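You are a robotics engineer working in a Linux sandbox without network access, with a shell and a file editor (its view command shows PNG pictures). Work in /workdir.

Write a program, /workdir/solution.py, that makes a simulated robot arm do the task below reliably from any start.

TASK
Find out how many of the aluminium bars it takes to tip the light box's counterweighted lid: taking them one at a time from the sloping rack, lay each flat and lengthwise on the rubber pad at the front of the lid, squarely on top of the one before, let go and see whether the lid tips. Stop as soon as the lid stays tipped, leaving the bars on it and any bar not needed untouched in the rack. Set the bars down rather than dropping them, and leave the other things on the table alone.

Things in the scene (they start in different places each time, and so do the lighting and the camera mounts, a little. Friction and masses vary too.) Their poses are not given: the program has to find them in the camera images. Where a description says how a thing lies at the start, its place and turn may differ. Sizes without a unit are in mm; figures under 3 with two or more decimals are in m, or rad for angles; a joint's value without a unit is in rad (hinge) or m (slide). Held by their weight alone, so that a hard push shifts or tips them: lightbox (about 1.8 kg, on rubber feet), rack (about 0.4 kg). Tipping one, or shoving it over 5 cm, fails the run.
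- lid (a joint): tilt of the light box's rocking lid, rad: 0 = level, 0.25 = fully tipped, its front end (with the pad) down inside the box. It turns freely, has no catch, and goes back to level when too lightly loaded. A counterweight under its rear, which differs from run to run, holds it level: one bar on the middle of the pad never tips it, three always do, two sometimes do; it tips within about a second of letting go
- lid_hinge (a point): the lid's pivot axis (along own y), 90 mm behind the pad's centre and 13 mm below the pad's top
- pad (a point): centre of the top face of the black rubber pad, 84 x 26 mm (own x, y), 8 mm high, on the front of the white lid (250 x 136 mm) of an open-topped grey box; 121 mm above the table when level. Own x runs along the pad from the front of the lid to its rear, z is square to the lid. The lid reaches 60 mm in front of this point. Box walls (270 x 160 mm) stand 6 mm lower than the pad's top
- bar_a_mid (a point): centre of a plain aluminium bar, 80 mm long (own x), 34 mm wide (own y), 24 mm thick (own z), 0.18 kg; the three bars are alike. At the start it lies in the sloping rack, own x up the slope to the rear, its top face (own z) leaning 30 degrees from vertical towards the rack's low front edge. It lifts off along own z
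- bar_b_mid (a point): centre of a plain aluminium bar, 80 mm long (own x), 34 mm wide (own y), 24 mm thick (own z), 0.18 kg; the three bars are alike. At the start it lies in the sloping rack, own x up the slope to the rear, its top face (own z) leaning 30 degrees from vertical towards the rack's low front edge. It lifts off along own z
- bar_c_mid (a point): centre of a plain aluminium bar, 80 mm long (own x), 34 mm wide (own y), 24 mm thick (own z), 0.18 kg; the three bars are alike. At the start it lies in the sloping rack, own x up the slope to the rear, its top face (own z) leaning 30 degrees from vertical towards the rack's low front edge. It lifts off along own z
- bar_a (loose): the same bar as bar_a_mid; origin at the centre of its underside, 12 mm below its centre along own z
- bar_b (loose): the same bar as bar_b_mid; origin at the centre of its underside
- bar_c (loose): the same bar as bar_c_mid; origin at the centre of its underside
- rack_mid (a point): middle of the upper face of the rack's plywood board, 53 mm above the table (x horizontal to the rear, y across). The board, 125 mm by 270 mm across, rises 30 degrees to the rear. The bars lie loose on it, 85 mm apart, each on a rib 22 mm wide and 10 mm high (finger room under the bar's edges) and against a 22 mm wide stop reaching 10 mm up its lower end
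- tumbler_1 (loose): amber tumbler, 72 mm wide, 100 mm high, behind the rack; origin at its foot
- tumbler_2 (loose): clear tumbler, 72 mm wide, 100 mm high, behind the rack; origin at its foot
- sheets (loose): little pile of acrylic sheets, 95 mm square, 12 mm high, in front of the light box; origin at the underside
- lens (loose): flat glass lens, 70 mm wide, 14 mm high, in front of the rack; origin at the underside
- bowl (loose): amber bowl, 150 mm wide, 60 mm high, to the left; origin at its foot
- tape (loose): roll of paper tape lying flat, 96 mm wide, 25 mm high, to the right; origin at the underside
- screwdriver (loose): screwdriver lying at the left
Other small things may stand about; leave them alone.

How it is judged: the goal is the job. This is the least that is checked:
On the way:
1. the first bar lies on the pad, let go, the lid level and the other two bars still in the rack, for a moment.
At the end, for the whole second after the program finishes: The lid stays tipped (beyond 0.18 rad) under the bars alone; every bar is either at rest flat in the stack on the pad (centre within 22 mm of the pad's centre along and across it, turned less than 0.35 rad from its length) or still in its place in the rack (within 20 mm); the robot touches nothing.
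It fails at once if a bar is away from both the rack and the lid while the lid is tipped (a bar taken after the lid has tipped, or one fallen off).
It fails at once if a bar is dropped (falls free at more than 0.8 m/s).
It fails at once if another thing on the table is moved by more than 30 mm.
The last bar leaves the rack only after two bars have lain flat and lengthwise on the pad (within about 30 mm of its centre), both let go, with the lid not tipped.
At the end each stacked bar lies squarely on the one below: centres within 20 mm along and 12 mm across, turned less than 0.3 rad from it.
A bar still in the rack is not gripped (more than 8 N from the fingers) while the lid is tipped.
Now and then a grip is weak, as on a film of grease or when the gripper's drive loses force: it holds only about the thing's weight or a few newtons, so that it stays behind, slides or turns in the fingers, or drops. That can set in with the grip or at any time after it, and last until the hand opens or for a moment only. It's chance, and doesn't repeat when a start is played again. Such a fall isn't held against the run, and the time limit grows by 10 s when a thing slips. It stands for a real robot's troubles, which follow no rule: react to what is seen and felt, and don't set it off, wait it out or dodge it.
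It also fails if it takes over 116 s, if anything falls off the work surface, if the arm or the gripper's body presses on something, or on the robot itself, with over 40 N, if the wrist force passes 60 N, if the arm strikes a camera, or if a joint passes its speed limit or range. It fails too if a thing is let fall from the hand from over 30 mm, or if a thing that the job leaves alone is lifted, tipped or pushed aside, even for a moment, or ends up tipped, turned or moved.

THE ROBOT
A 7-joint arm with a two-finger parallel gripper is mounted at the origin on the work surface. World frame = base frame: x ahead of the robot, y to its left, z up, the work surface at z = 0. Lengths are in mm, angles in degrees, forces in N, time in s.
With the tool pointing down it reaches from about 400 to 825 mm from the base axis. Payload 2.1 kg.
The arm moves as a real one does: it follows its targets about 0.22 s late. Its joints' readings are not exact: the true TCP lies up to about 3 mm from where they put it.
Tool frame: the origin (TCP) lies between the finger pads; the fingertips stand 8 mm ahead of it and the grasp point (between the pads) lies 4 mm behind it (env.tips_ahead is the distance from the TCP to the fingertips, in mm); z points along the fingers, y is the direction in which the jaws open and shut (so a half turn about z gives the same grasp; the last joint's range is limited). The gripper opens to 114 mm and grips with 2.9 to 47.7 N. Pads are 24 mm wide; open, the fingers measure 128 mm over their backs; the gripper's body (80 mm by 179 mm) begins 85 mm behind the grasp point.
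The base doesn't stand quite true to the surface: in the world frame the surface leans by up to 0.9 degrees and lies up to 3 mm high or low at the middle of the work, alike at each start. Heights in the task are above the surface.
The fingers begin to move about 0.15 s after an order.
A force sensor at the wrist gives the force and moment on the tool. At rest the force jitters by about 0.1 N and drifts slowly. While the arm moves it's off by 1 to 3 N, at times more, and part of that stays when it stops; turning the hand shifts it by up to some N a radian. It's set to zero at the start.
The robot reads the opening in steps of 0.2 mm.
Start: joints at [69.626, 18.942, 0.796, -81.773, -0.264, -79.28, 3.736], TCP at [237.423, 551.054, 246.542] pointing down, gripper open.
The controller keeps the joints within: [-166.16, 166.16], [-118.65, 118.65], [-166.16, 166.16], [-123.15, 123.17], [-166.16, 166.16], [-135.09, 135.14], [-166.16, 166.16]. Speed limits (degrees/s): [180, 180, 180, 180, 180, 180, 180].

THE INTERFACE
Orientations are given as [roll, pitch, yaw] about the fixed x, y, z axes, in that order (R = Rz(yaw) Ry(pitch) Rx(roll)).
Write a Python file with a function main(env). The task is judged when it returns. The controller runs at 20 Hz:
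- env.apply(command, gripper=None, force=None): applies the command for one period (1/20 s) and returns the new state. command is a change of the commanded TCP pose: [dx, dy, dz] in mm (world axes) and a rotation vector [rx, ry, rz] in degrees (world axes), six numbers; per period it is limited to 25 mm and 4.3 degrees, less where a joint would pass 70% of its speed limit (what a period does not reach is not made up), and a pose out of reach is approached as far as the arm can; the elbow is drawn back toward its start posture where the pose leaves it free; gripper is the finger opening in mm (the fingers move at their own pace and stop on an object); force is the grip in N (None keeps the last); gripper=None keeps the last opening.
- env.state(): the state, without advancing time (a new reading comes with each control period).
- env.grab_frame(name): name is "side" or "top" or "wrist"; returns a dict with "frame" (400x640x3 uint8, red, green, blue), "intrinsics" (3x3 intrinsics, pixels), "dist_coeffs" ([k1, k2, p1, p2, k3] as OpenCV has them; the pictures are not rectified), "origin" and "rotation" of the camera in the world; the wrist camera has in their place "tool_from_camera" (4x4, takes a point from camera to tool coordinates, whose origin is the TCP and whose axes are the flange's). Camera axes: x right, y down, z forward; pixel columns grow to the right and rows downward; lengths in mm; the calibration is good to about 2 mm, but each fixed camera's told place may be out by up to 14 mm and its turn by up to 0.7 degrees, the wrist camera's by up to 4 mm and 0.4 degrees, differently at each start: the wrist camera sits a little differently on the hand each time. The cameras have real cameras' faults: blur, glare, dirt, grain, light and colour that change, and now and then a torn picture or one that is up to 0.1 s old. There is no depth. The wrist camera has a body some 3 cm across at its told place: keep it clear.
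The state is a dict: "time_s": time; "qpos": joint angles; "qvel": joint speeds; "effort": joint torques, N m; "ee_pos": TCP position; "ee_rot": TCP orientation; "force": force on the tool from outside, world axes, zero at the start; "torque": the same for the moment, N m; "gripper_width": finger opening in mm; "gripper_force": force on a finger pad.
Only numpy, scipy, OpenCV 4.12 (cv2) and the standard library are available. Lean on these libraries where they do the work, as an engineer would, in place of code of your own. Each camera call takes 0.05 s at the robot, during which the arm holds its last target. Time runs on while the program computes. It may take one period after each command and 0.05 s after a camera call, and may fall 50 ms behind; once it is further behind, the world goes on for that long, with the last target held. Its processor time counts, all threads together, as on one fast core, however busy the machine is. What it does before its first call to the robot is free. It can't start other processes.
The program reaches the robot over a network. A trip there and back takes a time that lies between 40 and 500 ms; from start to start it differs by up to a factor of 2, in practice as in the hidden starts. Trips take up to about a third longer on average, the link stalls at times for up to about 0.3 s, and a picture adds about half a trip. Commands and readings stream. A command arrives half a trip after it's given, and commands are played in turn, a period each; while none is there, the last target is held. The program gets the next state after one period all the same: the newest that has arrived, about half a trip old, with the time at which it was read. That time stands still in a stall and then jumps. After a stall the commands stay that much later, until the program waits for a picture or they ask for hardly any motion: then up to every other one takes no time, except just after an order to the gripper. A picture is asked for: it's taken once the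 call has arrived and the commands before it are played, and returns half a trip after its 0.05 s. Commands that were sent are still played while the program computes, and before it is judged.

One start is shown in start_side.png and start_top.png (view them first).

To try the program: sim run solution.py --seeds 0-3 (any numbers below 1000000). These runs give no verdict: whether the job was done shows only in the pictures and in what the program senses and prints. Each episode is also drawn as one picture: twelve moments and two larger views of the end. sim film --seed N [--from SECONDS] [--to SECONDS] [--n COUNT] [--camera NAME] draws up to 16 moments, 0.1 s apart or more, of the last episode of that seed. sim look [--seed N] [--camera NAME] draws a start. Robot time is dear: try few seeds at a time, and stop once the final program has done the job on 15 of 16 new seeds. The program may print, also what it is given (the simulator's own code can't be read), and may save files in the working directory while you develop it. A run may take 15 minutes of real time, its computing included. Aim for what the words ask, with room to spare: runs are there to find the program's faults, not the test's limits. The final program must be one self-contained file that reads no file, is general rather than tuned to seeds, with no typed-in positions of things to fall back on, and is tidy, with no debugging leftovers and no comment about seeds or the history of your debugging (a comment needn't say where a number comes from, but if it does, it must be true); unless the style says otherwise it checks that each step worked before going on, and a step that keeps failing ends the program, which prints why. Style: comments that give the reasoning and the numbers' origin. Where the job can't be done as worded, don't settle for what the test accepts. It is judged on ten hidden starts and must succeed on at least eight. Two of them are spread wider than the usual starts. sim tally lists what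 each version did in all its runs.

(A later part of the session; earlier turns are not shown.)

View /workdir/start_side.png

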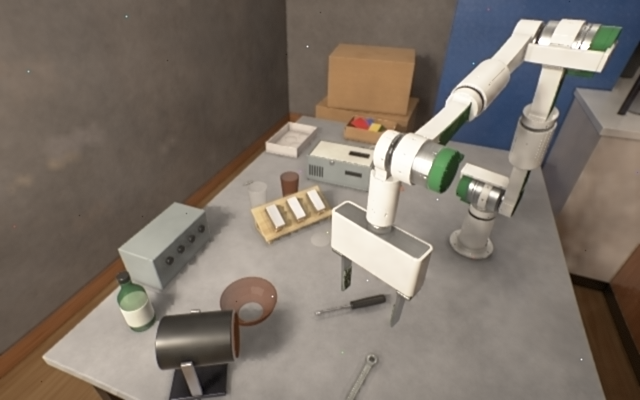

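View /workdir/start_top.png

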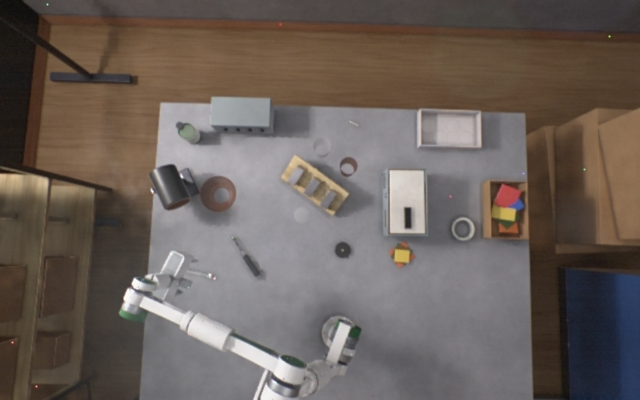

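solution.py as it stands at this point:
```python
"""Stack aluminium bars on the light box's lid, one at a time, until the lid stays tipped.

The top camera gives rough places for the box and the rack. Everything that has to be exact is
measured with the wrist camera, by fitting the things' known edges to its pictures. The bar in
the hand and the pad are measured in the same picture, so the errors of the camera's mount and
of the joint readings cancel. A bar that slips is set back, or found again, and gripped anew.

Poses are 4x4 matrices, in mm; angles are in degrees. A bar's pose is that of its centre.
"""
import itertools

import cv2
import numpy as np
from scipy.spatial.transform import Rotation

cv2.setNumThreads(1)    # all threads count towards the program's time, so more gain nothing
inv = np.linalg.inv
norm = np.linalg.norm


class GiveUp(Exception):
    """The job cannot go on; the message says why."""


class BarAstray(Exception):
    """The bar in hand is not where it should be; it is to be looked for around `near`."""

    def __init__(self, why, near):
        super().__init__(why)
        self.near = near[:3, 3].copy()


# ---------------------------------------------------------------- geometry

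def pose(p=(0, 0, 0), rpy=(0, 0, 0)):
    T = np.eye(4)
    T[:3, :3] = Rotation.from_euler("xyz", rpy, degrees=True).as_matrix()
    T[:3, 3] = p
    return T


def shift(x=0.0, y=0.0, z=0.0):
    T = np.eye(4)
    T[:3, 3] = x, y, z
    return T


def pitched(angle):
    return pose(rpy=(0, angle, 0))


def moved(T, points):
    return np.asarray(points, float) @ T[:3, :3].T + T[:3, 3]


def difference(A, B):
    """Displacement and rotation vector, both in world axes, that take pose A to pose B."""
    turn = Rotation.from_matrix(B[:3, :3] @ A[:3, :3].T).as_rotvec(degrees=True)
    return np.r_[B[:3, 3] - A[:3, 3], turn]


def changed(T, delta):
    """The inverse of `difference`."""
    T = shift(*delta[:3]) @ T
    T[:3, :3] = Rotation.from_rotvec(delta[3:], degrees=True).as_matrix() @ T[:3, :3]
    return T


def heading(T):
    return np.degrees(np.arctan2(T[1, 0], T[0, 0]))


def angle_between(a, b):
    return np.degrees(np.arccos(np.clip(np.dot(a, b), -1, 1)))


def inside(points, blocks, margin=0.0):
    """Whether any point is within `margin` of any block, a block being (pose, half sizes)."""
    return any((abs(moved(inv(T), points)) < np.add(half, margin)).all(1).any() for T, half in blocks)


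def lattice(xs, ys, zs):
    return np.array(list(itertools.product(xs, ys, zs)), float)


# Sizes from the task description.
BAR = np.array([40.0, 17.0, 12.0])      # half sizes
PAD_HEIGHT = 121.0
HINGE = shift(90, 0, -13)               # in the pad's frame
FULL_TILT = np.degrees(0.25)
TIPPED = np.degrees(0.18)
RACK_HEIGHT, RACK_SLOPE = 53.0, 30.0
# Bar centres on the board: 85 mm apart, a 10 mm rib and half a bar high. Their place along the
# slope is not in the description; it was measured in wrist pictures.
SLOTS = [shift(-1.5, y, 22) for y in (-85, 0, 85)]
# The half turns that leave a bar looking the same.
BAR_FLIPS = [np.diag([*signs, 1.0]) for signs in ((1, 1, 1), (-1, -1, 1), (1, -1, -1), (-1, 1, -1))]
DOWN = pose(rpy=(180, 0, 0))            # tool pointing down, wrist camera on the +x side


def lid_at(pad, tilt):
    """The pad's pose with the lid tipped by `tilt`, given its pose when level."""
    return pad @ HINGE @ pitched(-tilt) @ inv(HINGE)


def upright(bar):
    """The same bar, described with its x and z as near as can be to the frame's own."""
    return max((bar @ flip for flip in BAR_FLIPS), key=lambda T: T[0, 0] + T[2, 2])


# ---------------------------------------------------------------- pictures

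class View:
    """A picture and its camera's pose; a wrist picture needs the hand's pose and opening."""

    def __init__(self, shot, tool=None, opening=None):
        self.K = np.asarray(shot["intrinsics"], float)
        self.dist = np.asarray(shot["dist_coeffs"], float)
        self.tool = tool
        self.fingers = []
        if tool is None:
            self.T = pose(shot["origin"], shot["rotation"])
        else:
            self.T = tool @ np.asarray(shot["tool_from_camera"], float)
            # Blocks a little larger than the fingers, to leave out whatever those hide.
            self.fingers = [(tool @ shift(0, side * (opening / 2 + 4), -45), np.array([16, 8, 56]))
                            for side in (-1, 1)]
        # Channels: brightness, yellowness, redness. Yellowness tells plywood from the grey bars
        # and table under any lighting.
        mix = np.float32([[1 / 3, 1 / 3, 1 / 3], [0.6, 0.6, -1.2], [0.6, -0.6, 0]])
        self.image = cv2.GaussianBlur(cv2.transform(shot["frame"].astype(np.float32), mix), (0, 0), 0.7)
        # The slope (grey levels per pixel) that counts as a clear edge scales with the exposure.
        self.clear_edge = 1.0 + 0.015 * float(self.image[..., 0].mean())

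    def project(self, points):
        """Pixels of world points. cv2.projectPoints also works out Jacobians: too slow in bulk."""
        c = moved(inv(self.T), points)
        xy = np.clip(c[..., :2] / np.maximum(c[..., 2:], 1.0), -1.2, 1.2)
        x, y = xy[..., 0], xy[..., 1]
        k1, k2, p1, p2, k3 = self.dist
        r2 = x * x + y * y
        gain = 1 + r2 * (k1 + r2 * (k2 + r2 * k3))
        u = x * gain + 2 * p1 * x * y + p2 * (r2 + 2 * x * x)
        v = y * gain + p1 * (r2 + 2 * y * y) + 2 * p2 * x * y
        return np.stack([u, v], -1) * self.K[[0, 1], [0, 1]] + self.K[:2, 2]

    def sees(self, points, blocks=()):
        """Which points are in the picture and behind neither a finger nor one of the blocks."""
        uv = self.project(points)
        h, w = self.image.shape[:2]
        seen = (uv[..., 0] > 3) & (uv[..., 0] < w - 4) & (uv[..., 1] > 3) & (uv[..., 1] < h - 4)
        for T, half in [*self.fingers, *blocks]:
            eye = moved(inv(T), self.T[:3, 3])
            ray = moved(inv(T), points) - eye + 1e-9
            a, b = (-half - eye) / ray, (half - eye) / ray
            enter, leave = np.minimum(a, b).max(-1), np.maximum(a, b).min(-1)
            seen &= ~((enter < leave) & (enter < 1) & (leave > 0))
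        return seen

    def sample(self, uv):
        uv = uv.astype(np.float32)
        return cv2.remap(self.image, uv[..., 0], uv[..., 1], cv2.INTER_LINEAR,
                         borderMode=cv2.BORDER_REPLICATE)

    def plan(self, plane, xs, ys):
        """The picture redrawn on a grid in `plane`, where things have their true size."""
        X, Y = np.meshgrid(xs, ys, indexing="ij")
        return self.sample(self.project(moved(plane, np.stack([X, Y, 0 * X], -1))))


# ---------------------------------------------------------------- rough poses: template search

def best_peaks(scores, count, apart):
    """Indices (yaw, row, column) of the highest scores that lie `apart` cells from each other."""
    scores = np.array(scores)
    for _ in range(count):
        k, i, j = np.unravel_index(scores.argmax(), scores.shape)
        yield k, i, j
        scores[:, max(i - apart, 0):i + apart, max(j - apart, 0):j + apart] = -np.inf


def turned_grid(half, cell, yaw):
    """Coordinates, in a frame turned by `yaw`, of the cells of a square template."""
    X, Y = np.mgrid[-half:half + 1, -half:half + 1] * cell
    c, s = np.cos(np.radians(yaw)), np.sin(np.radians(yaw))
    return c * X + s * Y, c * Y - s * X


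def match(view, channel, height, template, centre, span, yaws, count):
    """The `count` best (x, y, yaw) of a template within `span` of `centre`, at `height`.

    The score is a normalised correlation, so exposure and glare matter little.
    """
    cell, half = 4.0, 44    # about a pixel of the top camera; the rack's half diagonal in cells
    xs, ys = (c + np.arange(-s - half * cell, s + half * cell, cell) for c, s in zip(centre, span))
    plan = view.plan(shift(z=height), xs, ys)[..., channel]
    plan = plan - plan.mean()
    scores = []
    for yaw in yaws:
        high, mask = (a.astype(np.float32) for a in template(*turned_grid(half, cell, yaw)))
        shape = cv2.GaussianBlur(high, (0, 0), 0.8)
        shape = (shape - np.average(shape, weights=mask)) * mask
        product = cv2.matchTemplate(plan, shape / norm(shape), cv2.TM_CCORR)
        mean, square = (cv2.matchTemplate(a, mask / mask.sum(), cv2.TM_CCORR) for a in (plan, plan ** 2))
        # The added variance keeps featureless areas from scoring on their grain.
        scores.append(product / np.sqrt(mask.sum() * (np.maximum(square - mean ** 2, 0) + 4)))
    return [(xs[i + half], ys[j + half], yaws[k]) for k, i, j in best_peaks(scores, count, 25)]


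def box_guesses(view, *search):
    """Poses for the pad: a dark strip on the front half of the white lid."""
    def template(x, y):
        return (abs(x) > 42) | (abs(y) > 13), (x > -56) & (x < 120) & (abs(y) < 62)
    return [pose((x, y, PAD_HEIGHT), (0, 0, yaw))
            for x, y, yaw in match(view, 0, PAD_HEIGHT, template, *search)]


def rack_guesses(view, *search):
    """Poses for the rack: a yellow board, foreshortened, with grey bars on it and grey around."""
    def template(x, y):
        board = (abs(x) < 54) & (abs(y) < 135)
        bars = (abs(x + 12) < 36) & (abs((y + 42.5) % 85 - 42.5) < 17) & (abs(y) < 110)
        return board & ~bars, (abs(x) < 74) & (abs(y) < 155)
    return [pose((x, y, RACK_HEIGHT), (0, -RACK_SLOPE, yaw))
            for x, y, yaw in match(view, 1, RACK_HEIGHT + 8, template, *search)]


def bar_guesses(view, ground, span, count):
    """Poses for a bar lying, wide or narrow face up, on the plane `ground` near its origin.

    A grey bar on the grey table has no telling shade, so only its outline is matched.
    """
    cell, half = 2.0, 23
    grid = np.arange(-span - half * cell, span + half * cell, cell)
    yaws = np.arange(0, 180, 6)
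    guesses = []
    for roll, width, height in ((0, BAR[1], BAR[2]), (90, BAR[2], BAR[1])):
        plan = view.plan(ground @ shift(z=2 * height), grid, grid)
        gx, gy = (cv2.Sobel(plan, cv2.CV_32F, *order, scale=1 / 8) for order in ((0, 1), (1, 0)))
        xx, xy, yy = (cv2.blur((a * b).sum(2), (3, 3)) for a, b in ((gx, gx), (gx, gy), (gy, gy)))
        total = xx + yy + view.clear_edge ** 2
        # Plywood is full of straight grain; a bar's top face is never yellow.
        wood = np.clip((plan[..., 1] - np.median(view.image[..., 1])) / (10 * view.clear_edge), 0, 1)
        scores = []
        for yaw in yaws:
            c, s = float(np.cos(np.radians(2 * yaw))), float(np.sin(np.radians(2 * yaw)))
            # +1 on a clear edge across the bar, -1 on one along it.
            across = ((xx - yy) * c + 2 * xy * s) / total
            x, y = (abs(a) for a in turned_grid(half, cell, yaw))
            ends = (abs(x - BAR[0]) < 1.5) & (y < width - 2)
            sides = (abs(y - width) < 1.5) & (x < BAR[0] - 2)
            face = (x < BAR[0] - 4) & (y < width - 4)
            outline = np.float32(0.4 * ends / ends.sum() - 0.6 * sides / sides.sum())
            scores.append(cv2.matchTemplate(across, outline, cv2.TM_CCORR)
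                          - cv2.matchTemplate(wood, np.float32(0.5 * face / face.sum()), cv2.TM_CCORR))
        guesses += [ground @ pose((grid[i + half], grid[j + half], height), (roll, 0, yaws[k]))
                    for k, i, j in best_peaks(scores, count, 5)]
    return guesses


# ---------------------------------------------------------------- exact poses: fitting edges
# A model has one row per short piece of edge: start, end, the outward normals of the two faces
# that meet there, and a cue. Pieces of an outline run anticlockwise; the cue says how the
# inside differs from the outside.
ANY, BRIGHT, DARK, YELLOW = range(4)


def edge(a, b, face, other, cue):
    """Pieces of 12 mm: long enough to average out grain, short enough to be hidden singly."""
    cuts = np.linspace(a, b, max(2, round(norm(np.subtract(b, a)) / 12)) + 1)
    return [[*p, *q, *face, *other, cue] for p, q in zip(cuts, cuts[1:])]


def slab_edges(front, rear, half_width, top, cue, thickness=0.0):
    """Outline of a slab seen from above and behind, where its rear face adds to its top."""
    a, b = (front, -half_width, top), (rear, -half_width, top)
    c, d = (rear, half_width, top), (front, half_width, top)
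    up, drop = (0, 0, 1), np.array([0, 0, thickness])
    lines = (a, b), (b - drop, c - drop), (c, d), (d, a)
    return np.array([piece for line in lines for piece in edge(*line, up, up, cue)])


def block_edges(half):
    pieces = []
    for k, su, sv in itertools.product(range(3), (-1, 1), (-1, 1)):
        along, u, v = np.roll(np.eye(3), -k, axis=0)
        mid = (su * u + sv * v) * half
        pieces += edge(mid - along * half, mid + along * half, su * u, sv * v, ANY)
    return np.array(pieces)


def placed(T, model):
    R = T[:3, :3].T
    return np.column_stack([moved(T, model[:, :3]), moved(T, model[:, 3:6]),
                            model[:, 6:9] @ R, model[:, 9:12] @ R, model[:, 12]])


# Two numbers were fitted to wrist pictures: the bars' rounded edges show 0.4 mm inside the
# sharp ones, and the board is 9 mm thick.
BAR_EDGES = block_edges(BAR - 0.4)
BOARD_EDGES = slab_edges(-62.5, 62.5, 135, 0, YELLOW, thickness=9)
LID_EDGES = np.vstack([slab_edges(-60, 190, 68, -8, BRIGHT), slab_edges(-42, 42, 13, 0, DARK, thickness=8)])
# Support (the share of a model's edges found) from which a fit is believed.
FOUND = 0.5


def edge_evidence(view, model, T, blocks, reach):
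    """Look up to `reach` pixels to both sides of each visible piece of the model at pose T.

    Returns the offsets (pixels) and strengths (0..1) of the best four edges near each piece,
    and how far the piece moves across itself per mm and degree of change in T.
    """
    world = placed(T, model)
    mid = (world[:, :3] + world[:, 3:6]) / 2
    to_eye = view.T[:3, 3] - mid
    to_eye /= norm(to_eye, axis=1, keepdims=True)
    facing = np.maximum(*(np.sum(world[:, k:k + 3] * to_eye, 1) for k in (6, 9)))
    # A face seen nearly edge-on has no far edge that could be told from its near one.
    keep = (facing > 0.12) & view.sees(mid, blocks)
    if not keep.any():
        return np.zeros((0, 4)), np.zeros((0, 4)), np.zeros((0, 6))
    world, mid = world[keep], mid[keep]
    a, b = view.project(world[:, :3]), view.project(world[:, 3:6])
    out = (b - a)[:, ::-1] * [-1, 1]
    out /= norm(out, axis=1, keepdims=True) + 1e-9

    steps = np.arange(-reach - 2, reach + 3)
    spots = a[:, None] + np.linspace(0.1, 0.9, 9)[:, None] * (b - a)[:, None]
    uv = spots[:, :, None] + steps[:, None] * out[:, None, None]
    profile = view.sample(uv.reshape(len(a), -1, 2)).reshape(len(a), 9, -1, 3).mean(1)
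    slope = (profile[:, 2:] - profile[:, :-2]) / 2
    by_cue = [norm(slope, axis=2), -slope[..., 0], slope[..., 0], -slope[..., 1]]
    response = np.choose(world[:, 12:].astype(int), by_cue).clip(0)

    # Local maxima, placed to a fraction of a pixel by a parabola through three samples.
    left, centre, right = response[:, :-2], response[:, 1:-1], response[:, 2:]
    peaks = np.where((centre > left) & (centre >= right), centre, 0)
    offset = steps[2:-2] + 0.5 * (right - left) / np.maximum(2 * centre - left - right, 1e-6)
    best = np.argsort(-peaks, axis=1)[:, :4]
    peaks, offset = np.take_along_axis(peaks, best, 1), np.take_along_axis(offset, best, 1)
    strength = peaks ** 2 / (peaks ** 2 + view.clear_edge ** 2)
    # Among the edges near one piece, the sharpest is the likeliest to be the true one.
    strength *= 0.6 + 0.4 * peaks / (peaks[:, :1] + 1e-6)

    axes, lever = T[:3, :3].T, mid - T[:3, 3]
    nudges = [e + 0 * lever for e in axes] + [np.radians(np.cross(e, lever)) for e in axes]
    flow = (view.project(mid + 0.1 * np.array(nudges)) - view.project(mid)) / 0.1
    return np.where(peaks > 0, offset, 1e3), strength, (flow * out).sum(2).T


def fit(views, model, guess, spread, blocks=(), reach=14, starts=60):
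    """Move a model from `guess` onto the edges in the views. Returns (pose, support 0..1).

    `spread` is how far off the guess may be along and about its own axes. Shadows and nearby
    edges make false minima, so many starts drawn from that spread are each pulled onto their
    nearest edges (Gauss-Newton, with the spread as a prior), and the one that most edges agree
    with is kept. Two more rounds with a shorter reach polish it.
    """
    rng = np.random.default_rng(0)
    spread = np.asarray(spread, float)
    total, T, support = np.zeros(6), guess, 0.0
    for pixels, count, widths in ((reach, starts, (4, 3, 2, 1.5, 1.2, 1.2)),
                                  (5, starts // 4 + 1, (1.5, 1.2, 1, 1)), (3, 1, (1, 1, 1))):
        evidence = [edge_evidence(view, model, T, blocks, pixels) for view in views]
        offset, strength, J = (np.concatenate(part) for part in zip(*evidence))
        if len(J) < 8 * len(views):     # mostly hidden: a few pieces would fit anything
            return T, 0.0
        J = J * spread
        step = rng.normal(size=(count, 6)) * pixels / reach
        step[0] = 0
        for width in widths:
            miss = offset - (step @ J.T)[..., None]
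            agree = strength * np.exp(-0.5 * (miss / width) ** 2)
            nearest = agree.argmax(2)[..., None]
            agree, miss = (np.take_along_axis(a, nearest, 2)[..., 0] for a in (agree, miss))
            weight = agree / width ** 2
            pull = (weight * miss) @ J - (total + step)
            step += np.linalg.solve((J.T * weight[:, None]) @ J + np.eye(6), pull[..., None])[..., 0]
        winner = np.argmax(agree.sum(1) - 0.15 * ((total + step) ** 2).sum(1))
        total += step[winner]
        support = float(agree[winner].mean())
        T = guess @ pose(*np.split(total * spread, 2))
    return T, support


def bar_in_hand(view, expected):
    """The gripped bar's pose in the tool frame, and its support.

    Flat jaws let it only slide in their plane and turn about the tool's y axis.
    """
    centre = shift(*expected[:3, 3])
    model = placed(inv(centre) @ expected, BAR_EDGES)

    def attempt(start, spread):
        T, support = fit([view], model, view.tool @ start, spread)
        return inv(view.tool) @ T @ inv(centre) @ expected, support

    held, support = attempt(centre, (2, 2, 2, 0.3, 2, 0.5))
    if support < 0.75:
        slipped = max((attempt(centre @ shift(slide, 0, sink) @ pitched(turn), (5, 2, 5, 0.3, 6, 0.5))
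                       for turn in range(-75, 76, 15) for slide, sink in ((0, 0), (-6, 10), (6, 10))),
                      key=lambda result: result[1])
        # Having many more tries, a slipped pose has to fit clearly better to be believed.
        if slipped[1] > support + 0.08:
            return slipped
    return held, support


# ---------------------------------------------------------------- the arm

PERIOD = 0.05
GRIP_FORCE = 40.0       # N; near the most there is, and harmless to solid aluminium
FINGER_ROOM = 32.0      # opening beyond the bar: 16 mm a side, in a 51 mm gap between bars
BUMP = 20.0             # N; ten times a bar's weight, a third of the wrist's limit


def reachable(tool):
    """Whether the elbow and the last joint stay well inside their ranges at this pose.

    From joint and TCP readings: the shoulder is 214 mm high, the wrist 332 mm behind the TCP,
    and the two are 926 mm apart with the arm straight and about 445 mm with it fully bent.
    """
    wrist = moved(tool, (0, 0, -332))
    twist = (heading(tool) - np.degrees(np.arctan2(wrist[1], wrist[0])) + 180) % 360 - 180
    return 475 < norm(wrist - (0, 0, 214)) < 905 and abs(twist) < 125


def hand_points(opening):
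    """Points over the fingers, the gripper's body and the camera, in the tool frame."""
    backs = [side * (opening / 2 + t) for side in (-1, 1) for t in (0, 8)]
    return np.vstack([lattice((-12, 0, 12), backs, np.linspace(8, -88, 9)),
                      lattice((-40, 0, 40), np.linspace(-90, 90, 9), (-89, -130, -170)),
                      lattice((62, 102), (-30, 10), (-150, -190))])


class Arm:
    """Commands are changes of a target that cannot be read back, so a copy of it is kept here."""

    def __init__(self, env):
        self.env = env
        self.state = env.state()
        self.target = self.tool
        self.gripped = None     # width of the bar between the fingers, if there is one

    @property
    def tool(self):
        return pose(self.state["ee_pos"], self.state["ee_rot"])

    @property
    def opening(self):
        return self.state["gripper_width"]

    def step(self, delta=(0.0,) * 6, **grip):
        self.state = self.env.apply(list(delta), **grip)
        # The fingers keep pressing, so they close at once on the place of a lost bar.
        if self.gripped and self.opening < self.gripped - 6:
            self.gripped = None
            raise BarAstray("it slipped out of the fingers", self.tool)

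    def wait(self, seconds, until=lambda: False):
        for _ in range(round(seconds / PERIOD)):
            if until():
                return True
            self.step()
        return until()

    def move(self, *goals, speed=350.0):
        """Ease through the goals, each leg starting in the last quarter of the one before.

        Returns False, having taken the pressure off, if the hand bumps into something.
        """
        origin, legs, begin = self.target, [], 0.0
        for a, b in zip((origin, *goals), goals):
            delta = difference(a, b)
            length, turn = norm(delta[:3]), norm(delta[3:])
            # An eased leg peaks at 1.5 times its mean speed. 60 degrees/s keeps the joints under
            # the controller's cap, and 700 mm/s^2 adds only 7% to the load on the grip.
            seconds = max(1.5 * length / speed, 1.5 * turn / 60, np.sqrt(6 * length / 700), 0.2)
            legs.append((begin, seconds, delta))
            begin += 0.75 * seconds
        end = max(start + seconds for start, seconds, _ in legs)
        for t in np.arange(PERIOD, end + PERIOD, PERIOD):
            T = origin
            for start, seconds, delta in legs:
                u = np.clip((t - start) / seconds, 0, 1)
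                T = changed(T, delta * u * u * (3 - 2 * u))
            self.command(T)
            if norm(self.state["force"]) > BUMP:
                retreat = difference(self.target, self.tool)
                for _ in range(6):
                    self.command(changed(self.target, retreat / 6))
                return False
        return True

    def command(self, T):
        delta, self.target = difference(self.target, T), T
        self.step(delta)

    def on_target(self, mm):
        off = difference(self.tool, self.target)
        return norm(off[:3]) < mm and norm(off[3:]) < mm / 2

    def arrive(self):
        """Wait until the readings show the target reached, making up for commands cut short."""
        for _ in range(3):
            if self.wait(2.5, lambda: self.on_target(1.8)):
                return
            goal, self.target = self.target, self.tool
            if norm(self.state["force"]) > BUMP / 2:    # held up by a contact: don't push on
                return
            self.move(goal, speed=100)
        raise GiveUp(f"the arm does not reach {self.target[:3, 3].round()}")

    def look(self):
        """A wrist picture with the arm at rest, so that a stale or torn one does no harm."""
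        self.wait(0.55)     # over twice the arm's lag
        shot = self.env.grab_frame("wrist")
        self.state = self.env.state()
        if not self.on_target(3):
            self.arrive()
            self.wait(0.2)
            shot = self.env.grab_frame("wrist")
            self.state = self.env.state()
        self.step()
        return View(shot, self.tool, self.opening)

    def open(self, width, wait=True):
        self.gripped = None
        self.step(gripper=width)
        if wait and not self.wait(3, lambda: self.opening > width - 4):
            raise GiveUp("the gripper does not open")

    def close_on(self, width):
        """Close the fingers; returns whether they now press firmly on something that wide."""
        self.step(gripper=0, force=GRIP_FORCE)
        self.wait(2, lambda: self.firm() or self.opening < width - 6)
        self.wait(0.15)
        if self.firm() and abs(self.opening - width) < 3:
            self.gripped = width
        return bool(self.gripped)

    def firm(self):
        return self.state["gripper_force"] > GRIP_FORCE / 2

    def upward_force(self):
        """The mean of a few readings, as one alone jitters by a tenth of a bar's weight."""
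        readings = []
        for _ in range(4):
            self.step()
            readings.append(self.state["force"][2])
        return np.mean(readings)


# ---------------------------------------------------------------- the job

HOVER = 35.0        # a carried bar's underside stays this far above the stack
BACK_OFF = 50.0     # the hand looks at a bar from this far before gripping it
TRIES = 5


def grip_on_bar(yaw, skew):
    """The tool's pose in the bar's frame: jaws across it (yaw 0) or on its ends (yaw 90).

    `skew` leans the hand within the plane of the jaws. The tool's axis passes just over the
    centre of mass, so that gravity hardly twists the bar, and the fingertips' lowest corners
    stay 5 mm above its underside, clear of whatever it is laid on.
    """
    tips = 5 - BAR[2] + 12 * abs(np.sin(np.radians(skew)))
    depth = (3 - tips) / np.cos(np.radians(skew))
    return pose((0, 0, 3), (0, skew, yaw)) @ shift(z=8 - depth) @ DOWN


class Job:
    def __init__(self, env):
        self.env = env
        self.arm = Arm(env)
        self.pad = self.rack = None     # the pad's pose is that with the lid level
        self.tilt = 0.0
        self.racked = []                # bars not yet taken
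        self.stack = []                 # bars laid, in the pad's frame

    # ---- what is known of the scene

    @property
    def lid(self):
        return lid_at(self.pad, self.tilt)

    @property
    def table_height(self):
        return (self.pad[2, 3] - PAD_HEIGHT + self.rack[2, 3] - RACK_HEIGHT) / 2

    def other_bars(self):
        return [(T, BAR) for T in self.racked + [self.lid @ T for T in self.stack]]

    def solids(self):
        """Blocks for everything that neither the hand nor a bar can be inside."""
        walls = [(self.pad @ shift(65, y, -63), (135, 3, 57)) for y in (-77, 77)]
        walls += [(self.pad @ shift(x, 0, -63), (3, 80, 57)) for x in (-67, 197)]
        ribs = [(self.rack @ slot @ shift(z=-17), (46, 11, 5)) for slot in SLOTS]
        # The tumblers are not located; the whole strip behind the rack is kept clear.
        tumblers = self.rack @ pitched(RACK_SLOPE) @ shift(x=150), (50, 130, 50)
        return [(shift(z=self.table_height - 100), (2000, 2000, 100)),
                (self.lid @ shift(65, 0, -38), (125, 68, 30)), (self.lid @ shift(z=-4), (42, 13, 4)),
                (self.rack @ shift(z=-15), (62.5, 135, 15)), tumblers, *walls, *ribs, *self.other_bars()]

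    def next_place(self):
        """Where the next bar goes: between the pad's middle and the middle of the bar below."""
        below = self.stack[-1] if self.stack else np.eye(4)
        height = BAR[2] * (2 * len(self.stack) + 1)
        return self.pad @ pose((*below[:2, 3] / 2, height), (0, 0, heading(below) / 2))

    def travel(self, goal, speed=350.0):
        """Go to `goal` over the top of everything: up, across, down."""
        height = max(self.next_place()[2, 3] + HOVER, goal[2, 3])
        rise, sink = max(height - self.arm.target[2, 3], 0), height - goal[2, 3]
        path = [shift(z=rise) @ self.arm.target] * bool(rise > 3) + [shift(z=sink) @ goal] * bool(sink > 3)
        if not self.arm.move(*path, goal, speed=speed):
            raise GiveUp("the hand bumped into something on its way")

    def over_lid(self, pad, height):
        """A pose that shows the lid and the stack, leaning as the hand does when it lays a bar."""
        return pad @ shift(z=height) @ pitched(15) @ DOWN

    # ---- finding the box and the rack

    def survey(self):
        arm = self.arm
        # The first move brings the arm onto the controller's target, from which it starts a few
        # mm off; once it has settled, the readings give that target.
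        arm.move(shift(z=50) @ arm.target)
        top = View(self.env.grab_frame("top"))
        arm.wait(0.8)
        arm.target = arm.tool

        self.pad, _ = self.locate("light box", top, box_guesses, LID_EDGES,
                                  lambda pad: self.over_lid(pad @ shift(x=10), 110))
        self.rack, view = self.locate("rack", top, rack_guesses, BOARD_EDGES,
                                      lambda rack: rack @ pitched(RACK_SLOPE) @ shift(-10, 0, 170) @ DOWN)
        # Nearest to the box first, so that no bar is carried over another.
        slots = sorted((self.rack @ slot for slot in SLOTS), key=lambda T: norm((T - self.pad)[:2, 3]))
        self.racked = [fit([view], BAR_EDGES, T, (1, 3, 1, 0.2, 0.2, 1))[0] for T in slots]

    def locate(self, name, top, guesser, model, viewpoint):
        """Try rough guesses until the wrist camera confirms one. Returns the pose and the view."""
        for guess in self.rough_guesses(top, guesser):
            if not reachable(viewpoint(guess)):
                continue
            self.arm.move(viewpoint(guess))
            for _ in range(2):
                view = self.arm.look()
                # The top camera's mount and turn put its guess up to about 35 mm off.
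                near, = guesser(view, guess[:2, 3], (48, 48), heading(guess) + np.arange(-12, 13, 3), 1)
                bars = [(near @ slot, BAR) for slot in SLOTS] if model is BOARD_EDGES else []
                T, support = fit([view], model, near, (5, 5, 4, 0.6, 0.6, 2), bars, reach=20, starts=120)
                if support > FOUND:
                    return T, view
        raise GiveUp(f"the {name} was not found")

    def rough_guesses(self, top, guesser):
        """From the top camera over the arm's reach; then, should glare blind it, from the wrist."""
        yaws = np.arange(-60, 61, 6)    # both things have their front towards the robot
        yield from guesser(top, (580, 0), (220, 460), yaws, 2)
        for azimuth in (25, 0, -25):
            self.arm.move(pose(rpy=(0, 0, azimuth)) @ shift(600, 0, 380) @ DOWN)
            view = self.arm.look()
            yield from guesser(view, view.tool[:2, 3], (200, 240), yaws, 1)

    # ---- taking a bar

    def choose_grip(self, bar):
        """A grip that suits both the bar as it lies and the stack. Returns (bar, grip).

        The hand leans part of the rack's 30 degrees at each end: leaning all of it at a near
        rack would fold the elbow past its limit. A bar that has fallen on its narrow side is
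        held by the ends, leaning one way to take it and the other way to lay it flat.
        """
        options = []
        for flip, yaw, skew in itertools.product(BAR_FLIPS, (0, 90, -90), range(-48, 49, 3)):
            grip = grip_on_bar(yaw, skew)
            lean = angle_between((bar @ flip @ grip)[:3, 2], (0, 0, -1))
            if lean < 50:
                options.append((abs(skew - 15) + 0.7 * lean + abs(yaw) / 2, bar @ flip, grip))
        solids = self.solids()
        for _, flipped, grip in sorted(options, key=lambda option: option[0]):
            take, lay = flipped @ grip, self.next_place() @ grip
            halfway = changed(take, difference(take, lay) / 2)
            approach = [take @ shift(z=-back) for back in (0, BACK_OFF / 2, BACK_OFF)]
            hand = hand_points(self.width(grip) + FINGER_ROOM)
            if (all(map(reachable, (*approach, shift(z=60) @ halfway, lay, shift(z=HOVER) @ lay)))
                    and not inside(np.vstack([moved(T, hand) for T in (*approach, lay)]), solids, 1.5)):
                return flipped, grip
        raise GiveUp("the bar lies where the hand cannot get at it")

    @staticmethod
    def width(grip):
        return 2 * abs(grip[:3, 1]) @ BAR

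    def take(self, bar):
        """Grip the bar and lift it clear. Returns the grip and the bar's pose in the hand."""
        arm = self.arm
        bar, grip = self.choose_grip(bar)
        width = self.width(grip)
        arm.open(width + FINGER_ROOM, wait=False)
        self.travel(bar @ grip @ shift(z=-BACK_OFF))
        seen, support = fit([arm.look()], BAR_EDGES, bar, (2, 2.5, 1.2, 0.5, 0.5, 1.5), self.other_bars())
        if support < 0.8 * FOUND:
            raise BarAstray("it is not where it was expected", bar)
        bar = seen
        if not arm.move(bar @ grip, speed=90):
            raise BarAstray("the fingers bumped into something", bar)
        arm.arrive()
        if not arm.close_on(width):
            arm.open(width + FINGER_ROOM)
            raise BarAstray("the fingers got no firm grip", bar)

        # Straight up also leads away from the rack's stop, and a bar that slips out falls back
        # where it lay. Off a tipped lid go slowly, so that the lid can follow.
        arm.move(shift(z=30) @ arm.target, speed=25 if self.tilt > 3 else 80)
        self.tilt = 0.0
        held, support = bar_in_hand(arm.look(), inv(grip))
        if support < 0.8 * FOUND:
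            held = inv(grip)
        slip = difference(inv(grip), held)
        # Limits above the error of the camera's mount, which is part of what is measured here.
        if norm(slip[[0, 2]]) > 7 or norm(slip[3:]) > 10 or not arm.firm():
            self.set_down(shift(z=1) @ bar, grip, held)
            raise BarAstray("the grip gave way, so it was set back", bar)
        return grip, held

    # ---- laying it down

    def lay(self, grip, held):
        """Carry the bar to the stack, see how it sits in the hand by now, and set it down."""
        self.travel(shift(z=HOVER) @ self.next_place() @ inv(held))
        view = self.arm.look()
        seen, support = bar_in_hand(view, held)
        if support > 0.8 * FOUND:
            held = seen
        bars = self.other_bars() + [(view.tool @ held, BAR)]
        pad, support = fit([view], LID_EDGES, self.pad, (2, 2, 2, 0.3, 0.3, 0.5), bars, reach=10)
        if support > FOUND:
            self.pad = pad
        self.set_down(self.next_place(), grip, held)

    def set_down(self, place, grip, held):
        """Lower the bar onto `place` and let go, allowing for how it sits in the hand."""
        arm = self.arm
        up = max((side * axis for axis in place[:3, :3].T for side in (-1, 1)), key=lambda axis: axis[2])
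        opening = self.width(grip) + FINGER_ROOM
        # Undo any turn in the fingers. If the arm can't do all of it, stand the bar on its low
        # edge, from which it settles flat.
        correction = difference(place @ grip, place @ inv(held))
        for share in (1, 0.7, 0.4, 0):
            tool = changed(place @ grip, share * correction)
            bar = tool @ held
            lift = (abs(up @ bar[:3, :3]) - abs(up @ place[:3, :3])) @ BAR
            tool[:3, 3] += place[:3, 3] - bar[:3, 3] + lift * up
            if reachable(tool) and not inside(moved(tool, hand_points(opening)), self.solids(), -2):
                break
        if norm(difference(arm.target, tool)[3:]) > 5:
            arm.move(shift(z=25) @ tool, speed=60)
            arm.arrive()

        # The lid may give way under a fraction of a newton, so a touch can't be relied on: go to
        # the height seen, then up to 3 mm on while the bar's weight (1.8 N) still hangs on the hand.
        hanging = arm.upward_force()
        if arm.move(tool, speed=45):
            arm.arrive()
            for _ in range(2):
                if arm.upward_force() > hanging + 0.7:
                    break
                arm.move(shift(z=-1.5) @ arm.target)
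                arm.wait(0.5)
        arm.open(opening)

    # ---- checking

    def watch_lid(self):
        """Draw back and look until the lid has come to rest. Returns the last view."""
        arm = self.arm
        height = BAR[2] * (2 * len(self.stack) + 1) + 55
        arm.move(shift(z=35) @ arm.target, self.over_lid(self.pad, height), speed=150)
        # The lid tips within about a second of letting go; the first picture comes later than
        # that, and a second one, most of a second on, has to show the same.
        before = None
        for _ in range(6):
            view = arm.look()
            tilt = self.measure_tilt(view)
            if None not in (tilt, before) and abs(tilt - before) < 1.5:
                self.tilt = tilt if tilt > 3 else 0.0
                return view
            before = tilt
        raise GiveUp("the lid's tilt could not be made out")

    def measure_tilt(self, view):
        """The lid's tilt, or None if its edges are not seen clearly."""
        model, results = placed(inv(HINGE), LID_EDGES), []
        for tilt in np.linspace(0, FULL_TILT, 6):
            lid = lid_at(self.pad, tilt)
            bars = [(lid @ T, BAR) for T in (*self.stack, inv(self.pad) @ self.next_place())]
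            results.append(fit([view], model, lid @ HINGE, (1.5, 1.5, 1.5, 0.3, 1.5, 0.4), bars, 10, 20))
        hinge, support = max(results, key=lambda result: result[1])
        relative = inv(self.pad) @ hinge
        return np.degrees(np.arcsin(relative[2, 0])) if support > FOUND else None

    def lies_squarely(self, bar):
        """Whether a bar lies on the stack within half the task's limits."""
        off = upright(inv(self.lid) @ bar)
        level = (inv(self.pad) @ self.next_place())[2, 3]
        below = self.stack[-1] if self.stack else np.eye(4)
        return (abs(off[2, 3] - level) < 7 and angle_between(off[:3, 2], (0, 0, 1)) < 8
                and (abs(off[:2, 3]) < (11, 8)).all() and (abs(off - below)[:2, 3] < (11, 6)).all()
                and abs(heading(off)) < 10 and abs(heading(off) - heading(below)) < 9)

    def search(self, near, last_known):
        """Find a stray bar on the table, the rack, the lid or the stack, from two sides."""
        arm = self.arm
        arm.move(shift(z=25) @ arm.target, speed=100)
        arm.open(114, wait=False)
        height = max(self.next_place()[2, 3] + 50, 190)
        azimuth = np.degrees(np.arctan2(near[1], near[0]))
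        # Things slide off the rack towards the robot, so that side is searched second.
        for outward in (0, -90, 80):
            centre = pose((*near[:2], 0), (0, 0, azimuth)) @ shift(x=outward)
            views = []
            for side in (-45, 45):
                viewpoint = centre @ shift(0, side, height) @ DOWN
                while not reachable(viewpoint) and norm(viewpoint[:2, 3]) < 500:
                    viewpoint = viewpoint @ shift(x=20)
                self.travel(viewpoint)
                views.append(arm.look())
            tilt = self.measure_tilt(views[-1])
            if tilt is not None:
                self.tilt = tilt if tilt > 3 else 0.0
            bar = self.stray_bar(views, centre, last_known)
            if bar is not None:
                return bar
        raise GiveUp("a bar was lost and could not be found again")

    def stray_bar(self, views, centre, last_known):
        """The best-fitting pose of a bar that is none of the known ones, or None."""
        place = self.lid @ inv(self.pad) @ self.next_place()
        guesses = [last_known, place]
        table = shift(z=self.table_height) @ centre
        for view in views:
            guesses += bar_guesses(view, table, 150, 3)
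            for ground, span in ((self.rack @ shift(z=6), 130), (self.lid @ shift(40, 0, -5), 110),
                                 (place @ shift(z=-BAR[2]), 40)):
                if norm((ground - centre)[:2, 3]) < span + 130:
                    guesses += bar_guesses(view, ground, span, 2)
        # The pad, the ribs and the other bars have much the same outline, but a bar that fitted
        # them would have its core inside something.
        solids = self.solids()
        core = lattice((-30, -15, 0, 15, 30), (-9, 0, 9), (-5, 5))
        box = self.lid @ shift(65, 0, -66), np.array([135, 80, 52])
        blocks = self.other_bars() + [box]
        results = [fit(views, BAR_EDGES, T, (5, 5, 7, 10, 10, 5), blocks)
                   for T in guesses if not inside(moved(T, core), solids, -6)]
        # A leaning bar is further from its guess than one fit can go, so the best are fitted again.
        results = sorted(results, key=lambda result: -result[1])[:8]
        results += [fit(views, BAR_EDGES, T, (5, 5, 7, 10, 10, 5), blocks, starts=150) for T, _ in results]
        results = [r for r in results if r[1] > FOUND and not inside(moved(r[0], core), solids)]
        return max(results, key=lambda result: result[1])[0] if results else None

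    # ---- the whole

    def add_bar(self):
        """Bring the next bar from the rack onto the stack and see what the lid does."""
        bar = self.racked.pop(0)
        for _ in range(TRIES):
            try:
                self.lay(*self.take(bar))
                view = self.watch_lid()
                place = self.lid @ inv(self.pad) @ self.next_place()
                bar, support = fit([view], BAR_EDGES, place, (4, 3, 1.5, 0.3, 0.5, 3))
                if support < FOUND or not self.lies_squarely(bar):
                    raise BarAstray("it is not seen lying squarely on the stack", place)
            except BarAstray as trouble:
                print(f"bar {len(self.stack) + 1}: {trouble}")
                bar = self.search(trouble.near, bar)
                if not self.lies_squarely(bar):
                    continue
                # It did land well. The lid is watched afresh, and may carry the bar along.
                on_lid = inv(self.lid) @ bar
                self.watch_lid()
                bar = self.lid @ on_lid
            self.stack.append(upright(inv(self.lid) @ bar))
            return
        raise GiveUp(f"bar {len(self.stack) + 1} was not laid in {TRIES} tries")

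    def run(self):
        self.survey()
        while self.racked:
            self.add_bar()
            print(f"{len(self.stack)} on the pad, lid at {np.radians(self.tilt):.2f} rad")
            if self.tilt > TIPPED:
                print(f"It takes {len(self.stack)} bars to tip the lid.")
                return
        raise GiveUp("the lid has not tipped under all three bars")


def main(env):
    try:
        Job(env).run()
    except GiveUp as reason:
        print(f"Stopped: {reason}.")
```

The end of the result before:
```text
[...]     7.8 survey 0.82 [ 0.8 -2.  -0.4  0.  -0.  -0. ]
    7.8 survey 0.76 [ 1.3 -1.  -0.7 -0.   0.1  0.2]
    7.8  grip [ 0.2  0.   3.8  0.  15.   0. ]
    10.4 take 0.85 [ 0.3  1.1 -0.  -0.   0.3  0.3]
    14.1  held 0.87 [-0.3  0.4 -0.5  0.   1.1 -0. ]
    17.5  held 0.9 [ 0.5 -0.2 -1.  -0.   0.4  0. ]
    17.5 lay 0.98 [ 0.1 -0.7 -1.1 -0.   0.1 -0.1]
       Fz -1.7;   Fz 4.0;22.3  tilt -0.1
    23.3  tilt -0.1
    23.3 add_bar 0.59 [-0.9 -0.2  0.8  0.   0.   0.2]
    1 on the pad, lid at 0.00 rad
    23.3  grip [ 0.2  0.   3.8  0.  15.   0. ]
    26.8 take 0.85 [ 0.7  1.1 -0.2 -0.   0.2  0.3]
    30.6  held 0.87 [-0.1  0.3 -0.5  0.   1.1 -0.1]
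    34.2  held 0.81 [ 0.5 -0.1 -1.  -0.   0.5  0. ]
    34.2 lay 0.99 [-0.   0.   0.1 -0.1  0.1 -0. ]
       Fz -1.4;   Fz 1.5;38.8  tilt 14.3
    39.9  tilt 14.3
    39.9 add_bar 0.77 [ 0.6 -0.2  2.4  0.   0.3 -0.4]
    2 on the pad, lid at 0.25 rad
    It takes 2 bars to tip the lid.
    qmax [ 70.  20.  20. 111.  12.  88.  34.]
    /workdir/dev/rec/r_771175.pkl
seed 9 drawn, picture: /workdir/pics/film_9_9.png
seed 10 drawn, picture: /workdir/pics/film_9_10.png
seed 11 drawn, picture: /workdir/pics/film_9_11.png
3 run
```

```bash
cd /workdir; python3 - <<'E'
s=open('solution.py').read()
s=s.replace("""go to
        # the height seen, then up to 3 mm on while the bar's weight (1.8 N) still hangs on the hand.""","""go to
        # just over the height seen, then up to 3 mm on while the bar's 1.8 N still hang on the hand.""")
s=s.replace("if arm.move(tool, speed=45):","if arm.move(shift(z=0.7) @ tool, speed=45):")
s=s.replace("self.set_down(shift(z=1) @ bar, grip, held)","self.set_down(bar, grip, held)")
open('solution.py','w').write(s)
E
cat > dev/fault.py <<'E'
_F=dict(n=0,start=None,left=0,done=set())
def FAULT(LOG,k):
    if not JOB or not LOG: return k
    j=JOB[0]; a=j.arm
    if _F['left']>0:
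        _F['left']-=1
        if _F['left']==0 and 'gripper' not in k: return dict(gripper=0)
        return k
    if not a.gripped: _F['start']=None; return k
    n=len(j.stack)
    if _F['start'] is None: _F['start']=a.target[:3,3].copy()
    if n in _F['done'] or n>=len(PLAN) or PLAN[n] is None: return k
    p=a.target[:3,3]; s=_F['start']; g=j.pad[:3,3]
    frac=1-norm((p-g)[:2])/norm((s-g)[:2])
    kind,val,dur=PLAN[n]
    if (kind=='lift' and p[2]-s[2]>val) or (kind=='frac' and frac>val):
        _F['done'].add(n); _F['left']=dur; print(now(),'INJECT',PLAN[n],p); return dict(gripper=42)
    return k
E
mk(){ (cat solution.py dev/wrap.py dev/fault.py; echo "PLAN=$1") > dev/d.py; }
mk "[('frac',.35,5),('lift',20,5),None]"; sim run dev/d.py --seeds 15; mk "[('frac',.05,5),('frac',.8,5),None]"; sim run dev/d.py --seeds 16
```

```text
seed 15: ran (75.46 s, 4.6 s of it while the program computed)
  peaks (forces smoothed over 0.04 s; joint_speed as a share of its limit): {'wrist_N': 4.78, 'joint_speed': 0.7}
  printed:
    4.8 locate 0.97 [533.8 319.9 125.4   0.3   0.4 -12.8]
    8.5 locate 0.88 [ 569.3 -247.6   56.4    0.1  -29.8  -28.1]
    8.5 survey 0.87 [ 0.7 -0.6 -0.6  0.  -0.   0. ]
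    8.5 survey 0.79 [ 0.8  3.8 -0.3 -0.  -0.   0.2]
    8.5 survey 0.78 [ 0.4  2.1 -0.7  0.  -0.   0.1]
    8.5  grip [ 0.2  0.   3.8  0.  15.   0. ]
    10.9 take 0.86 [ 0.9  0.6  0.  -0.   0.2  0.4]
    14.7  held 0.8 [-0.1 -4.7 -0.4 -0.   1.1 -0.2]
    16.1 INJECT ('frac', 0.35, 5) [573.2  18.7 175.7]
    bar 1: it slipped out of the fingers
    21.7  tilt -0.0
    21.7  stray [543.7 304.4 142.   96.7  -0.4 -13.3]
    21.7  grip [ 0.   4.7  7.3 -0.  48.  90. ]
    25.4 take 0.23 [-0.4 -2.1  0.8  0.1  0.1  0.2]
    bar 1: it is not where it was expected
    30.6  tilt -0.6
    30.6  stray None
    35.2  tilt -0.0
    35.2  stray [535.8 310.6 140.8  88.8   1.9 -12.7]
    35.2  grip [ 0.   3.1  6.8 -0.  39.  90. ]
    38.6 take 0.27 [-3.4  4.3 -0.8 -0.1  0.   0.9]
    bar 1: it is not where it was expected
    43.8  tilt -0.6
    43.8  stray None
    48.1  tilt 0.1
    48.1  stray [524.  325.9 138.7  95.9   5.6 -13.6]
    48.1  grip [ 0.   4.7  7.3 -0.  48.  90. ]
    51.5 take 0.17 [-4.1 -0.5  0.8  0.1  0.3  1.5]
    bar 1: it is not where it was expected
    56.6  tilt -0.6
    56.6  stray None
    61.0  tilt 0.5
    61.0  stray [521.9 327.3 139.3  92.9   4.6 -13.6]
    61.0  grip [ -0.   -4.7   7.3   0.  -48.   90. ]
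    64.2 take 0.5 [ 0.3  2.4 -0.9  0.   0.2 -3. ]
    bar 1: the fingers got no firm grip
    73.1  tilt -0.5
    73.1  stray [531.7 321.3 135.   86.9   0.8 -12.8]
    Stopped: bar 1 was not laid in 5 tries.
    qmax [ 70.  51.  14. 111.  61. 117. 108.]
    /workdir/dev/rec/r_929050.pkl
seed 15 drawn, picture: /workdir/pics/film_10_15.png
1 run
seed 16: ran (102.39 s, 1.61 s of it while the program computed)
  peaks (forces smoothed over 0.04 s; joint_speed as a share of its limit): {'wrist_N': 25.5, 'joint_speed': 0.26}
  printed:
    6.8 locate 0.98 [ 514.5 -332.   125.4    0.1    0.3   -4.2]
    10.3 locate 0.84 [428.1 241.8  56.8   0.3 -29.7  25.6]
    10.3 survey 0.69 [ 0.4 -2.6 -0.4  0.  -0.  -0.1]
    10.3 survey 0.76 [ 0.6  1.8 -0.   0.  -0.   0.1]
    10.3 survey 0.77 [ 0.5  1.5 -0.3  0.  -0.   0.2]
    10.3  grip [ 1.   0.   5.2 -0.  24.   0. ]
    12.7 take 0.81 [-0.5  0.1  0.3 -0.  -0.2 -0. ]
    16.4  held 0.78 [ 0.7 -1.5 -0.3 -0.1  0.  -0. ]
    17.3 INJECT ('frac', 0.05, 5) [457.5 125.1 177.5]
    bar 1: it slipped out of the fingers
    22.5  tilt None
    22.5  stray [ 418.3  104.2   34.    -3.1   29.1 -171. ]
    22.5  grip [ 2.1  0.   6.2 -0.  33.  -0. ]
    25.3 take 0.88 [ 0.4  0.7 -0.1  0.   0.2  0.3]
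    bar 1: it slipped out of the fingers
    33.1  tilt None
    33.1  stray [ 412.2  105.5   30.    -1.5   27.8 -169.2]
    33.1  grip [ 2.1  0.   6.2 -0.  33.  -0. ]
    36.0 take 0.88 [ 1.5  0.9  1.1 -0.2  0.2  0.2]
    39.6  held 0.78 [ 0.2 -1.7 -0.8  0.   0.1 -0.1]
    43.5  held 0.88 [ 0.8 -0.1 -0.9 -0.1  0.2 -0.1]
    43.5 lay 0.97 [ 1.6  0.3 -1.7  0.   0.2 -0. ]
       Fz -1.3;   Fz -0.5;48.5  tilt 0.0
    49.5  tilt -0.1
    49.5 add_bar 0.8 [-1.5  0.1 -0.3 -0.  -0.1 -0.3]
    1 on the pad, lid at 0.00 rad
    49.5  grip [ 1.   0.   5.2 -0.  24.   0. ]
    53.4 take 0.8 [ 1.   0.2  0.6 -0.1 -0.3 -0.2]
    57.0  held 0.76 [ 1.1 -1.7 -1.  -0.1  0.4 -0.2]
    59.5 INJECT ('frac', 0.8, 5) [ 496.6 -226.7  199.3]
    bar 2: it slipped out of the fingers
    64.6  tilt -0.0
    64.6  stray [ 502.5 -150.4   13.3   -0.2    0.    -2. ]
    64.6  grip [ 0.2  0.   3.8  0.  15.   0. ]
    68.0 take 0.8 [-0.3 -0.6 -0.   0.1  0.2  0.1]
    71.7  held 0.84 [ 0.5 -1.7 -1.5 -0.  -0.8 -0.1]
    74.9  held 0.74 [ 0.2 -0.1  0.  -0.1 -0.2 -0. ]
    74.9 lay 0.99 [-0.8 -0.3  0.5 -0.   0.  -0. ]
       Fz -1.4;   Fz -1.5;   Fz 0.3;80.2  tilt -0.0
    81.2  tilt -0.0
    81.2 add_bar 0.78 [-0.   0.4 -0.6 -0.  -0.1 -0.6]
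    2 on the pad, lid at 0.00 rad
    81.2  grip [ 0.7  0.   4.8  0.  21.  -0. ]
    85.5 take 0.76 [ 1.3  0.2  0.4 -0.  -0.2 -0.4]
    89.2  held 0.81 [ 0.1 -1.7 -0.4 -0.   0.5 -0.1]
    93.8  held 0.7 [-0.2 -0.2  1.9 -0.1 -1.7 -0.2]
    93.8 lay 0.99 [ 0.4 -0.   1.2 -0.  -0.   0. ]
       Fz -1.3;   Fz -1.7;   Fz -1.5;99.9  tilt 14.4
    100.9  tilt 14.4
    100.9 add_bar 0.8 [ 1.3 -0.3  0.1 -0.   0.1  0. ]
    3 on the pad, lid at 0.25 rad
    It takes 3 bars to tip the lid.
    qmax [ 70.  47.  28. 119.  11. 109.  35.]
    /workdir/dev/rec/r_376236.pkl
seed 16 drawn, picture: /workdir/pics/film_11_16.png
1 run
```

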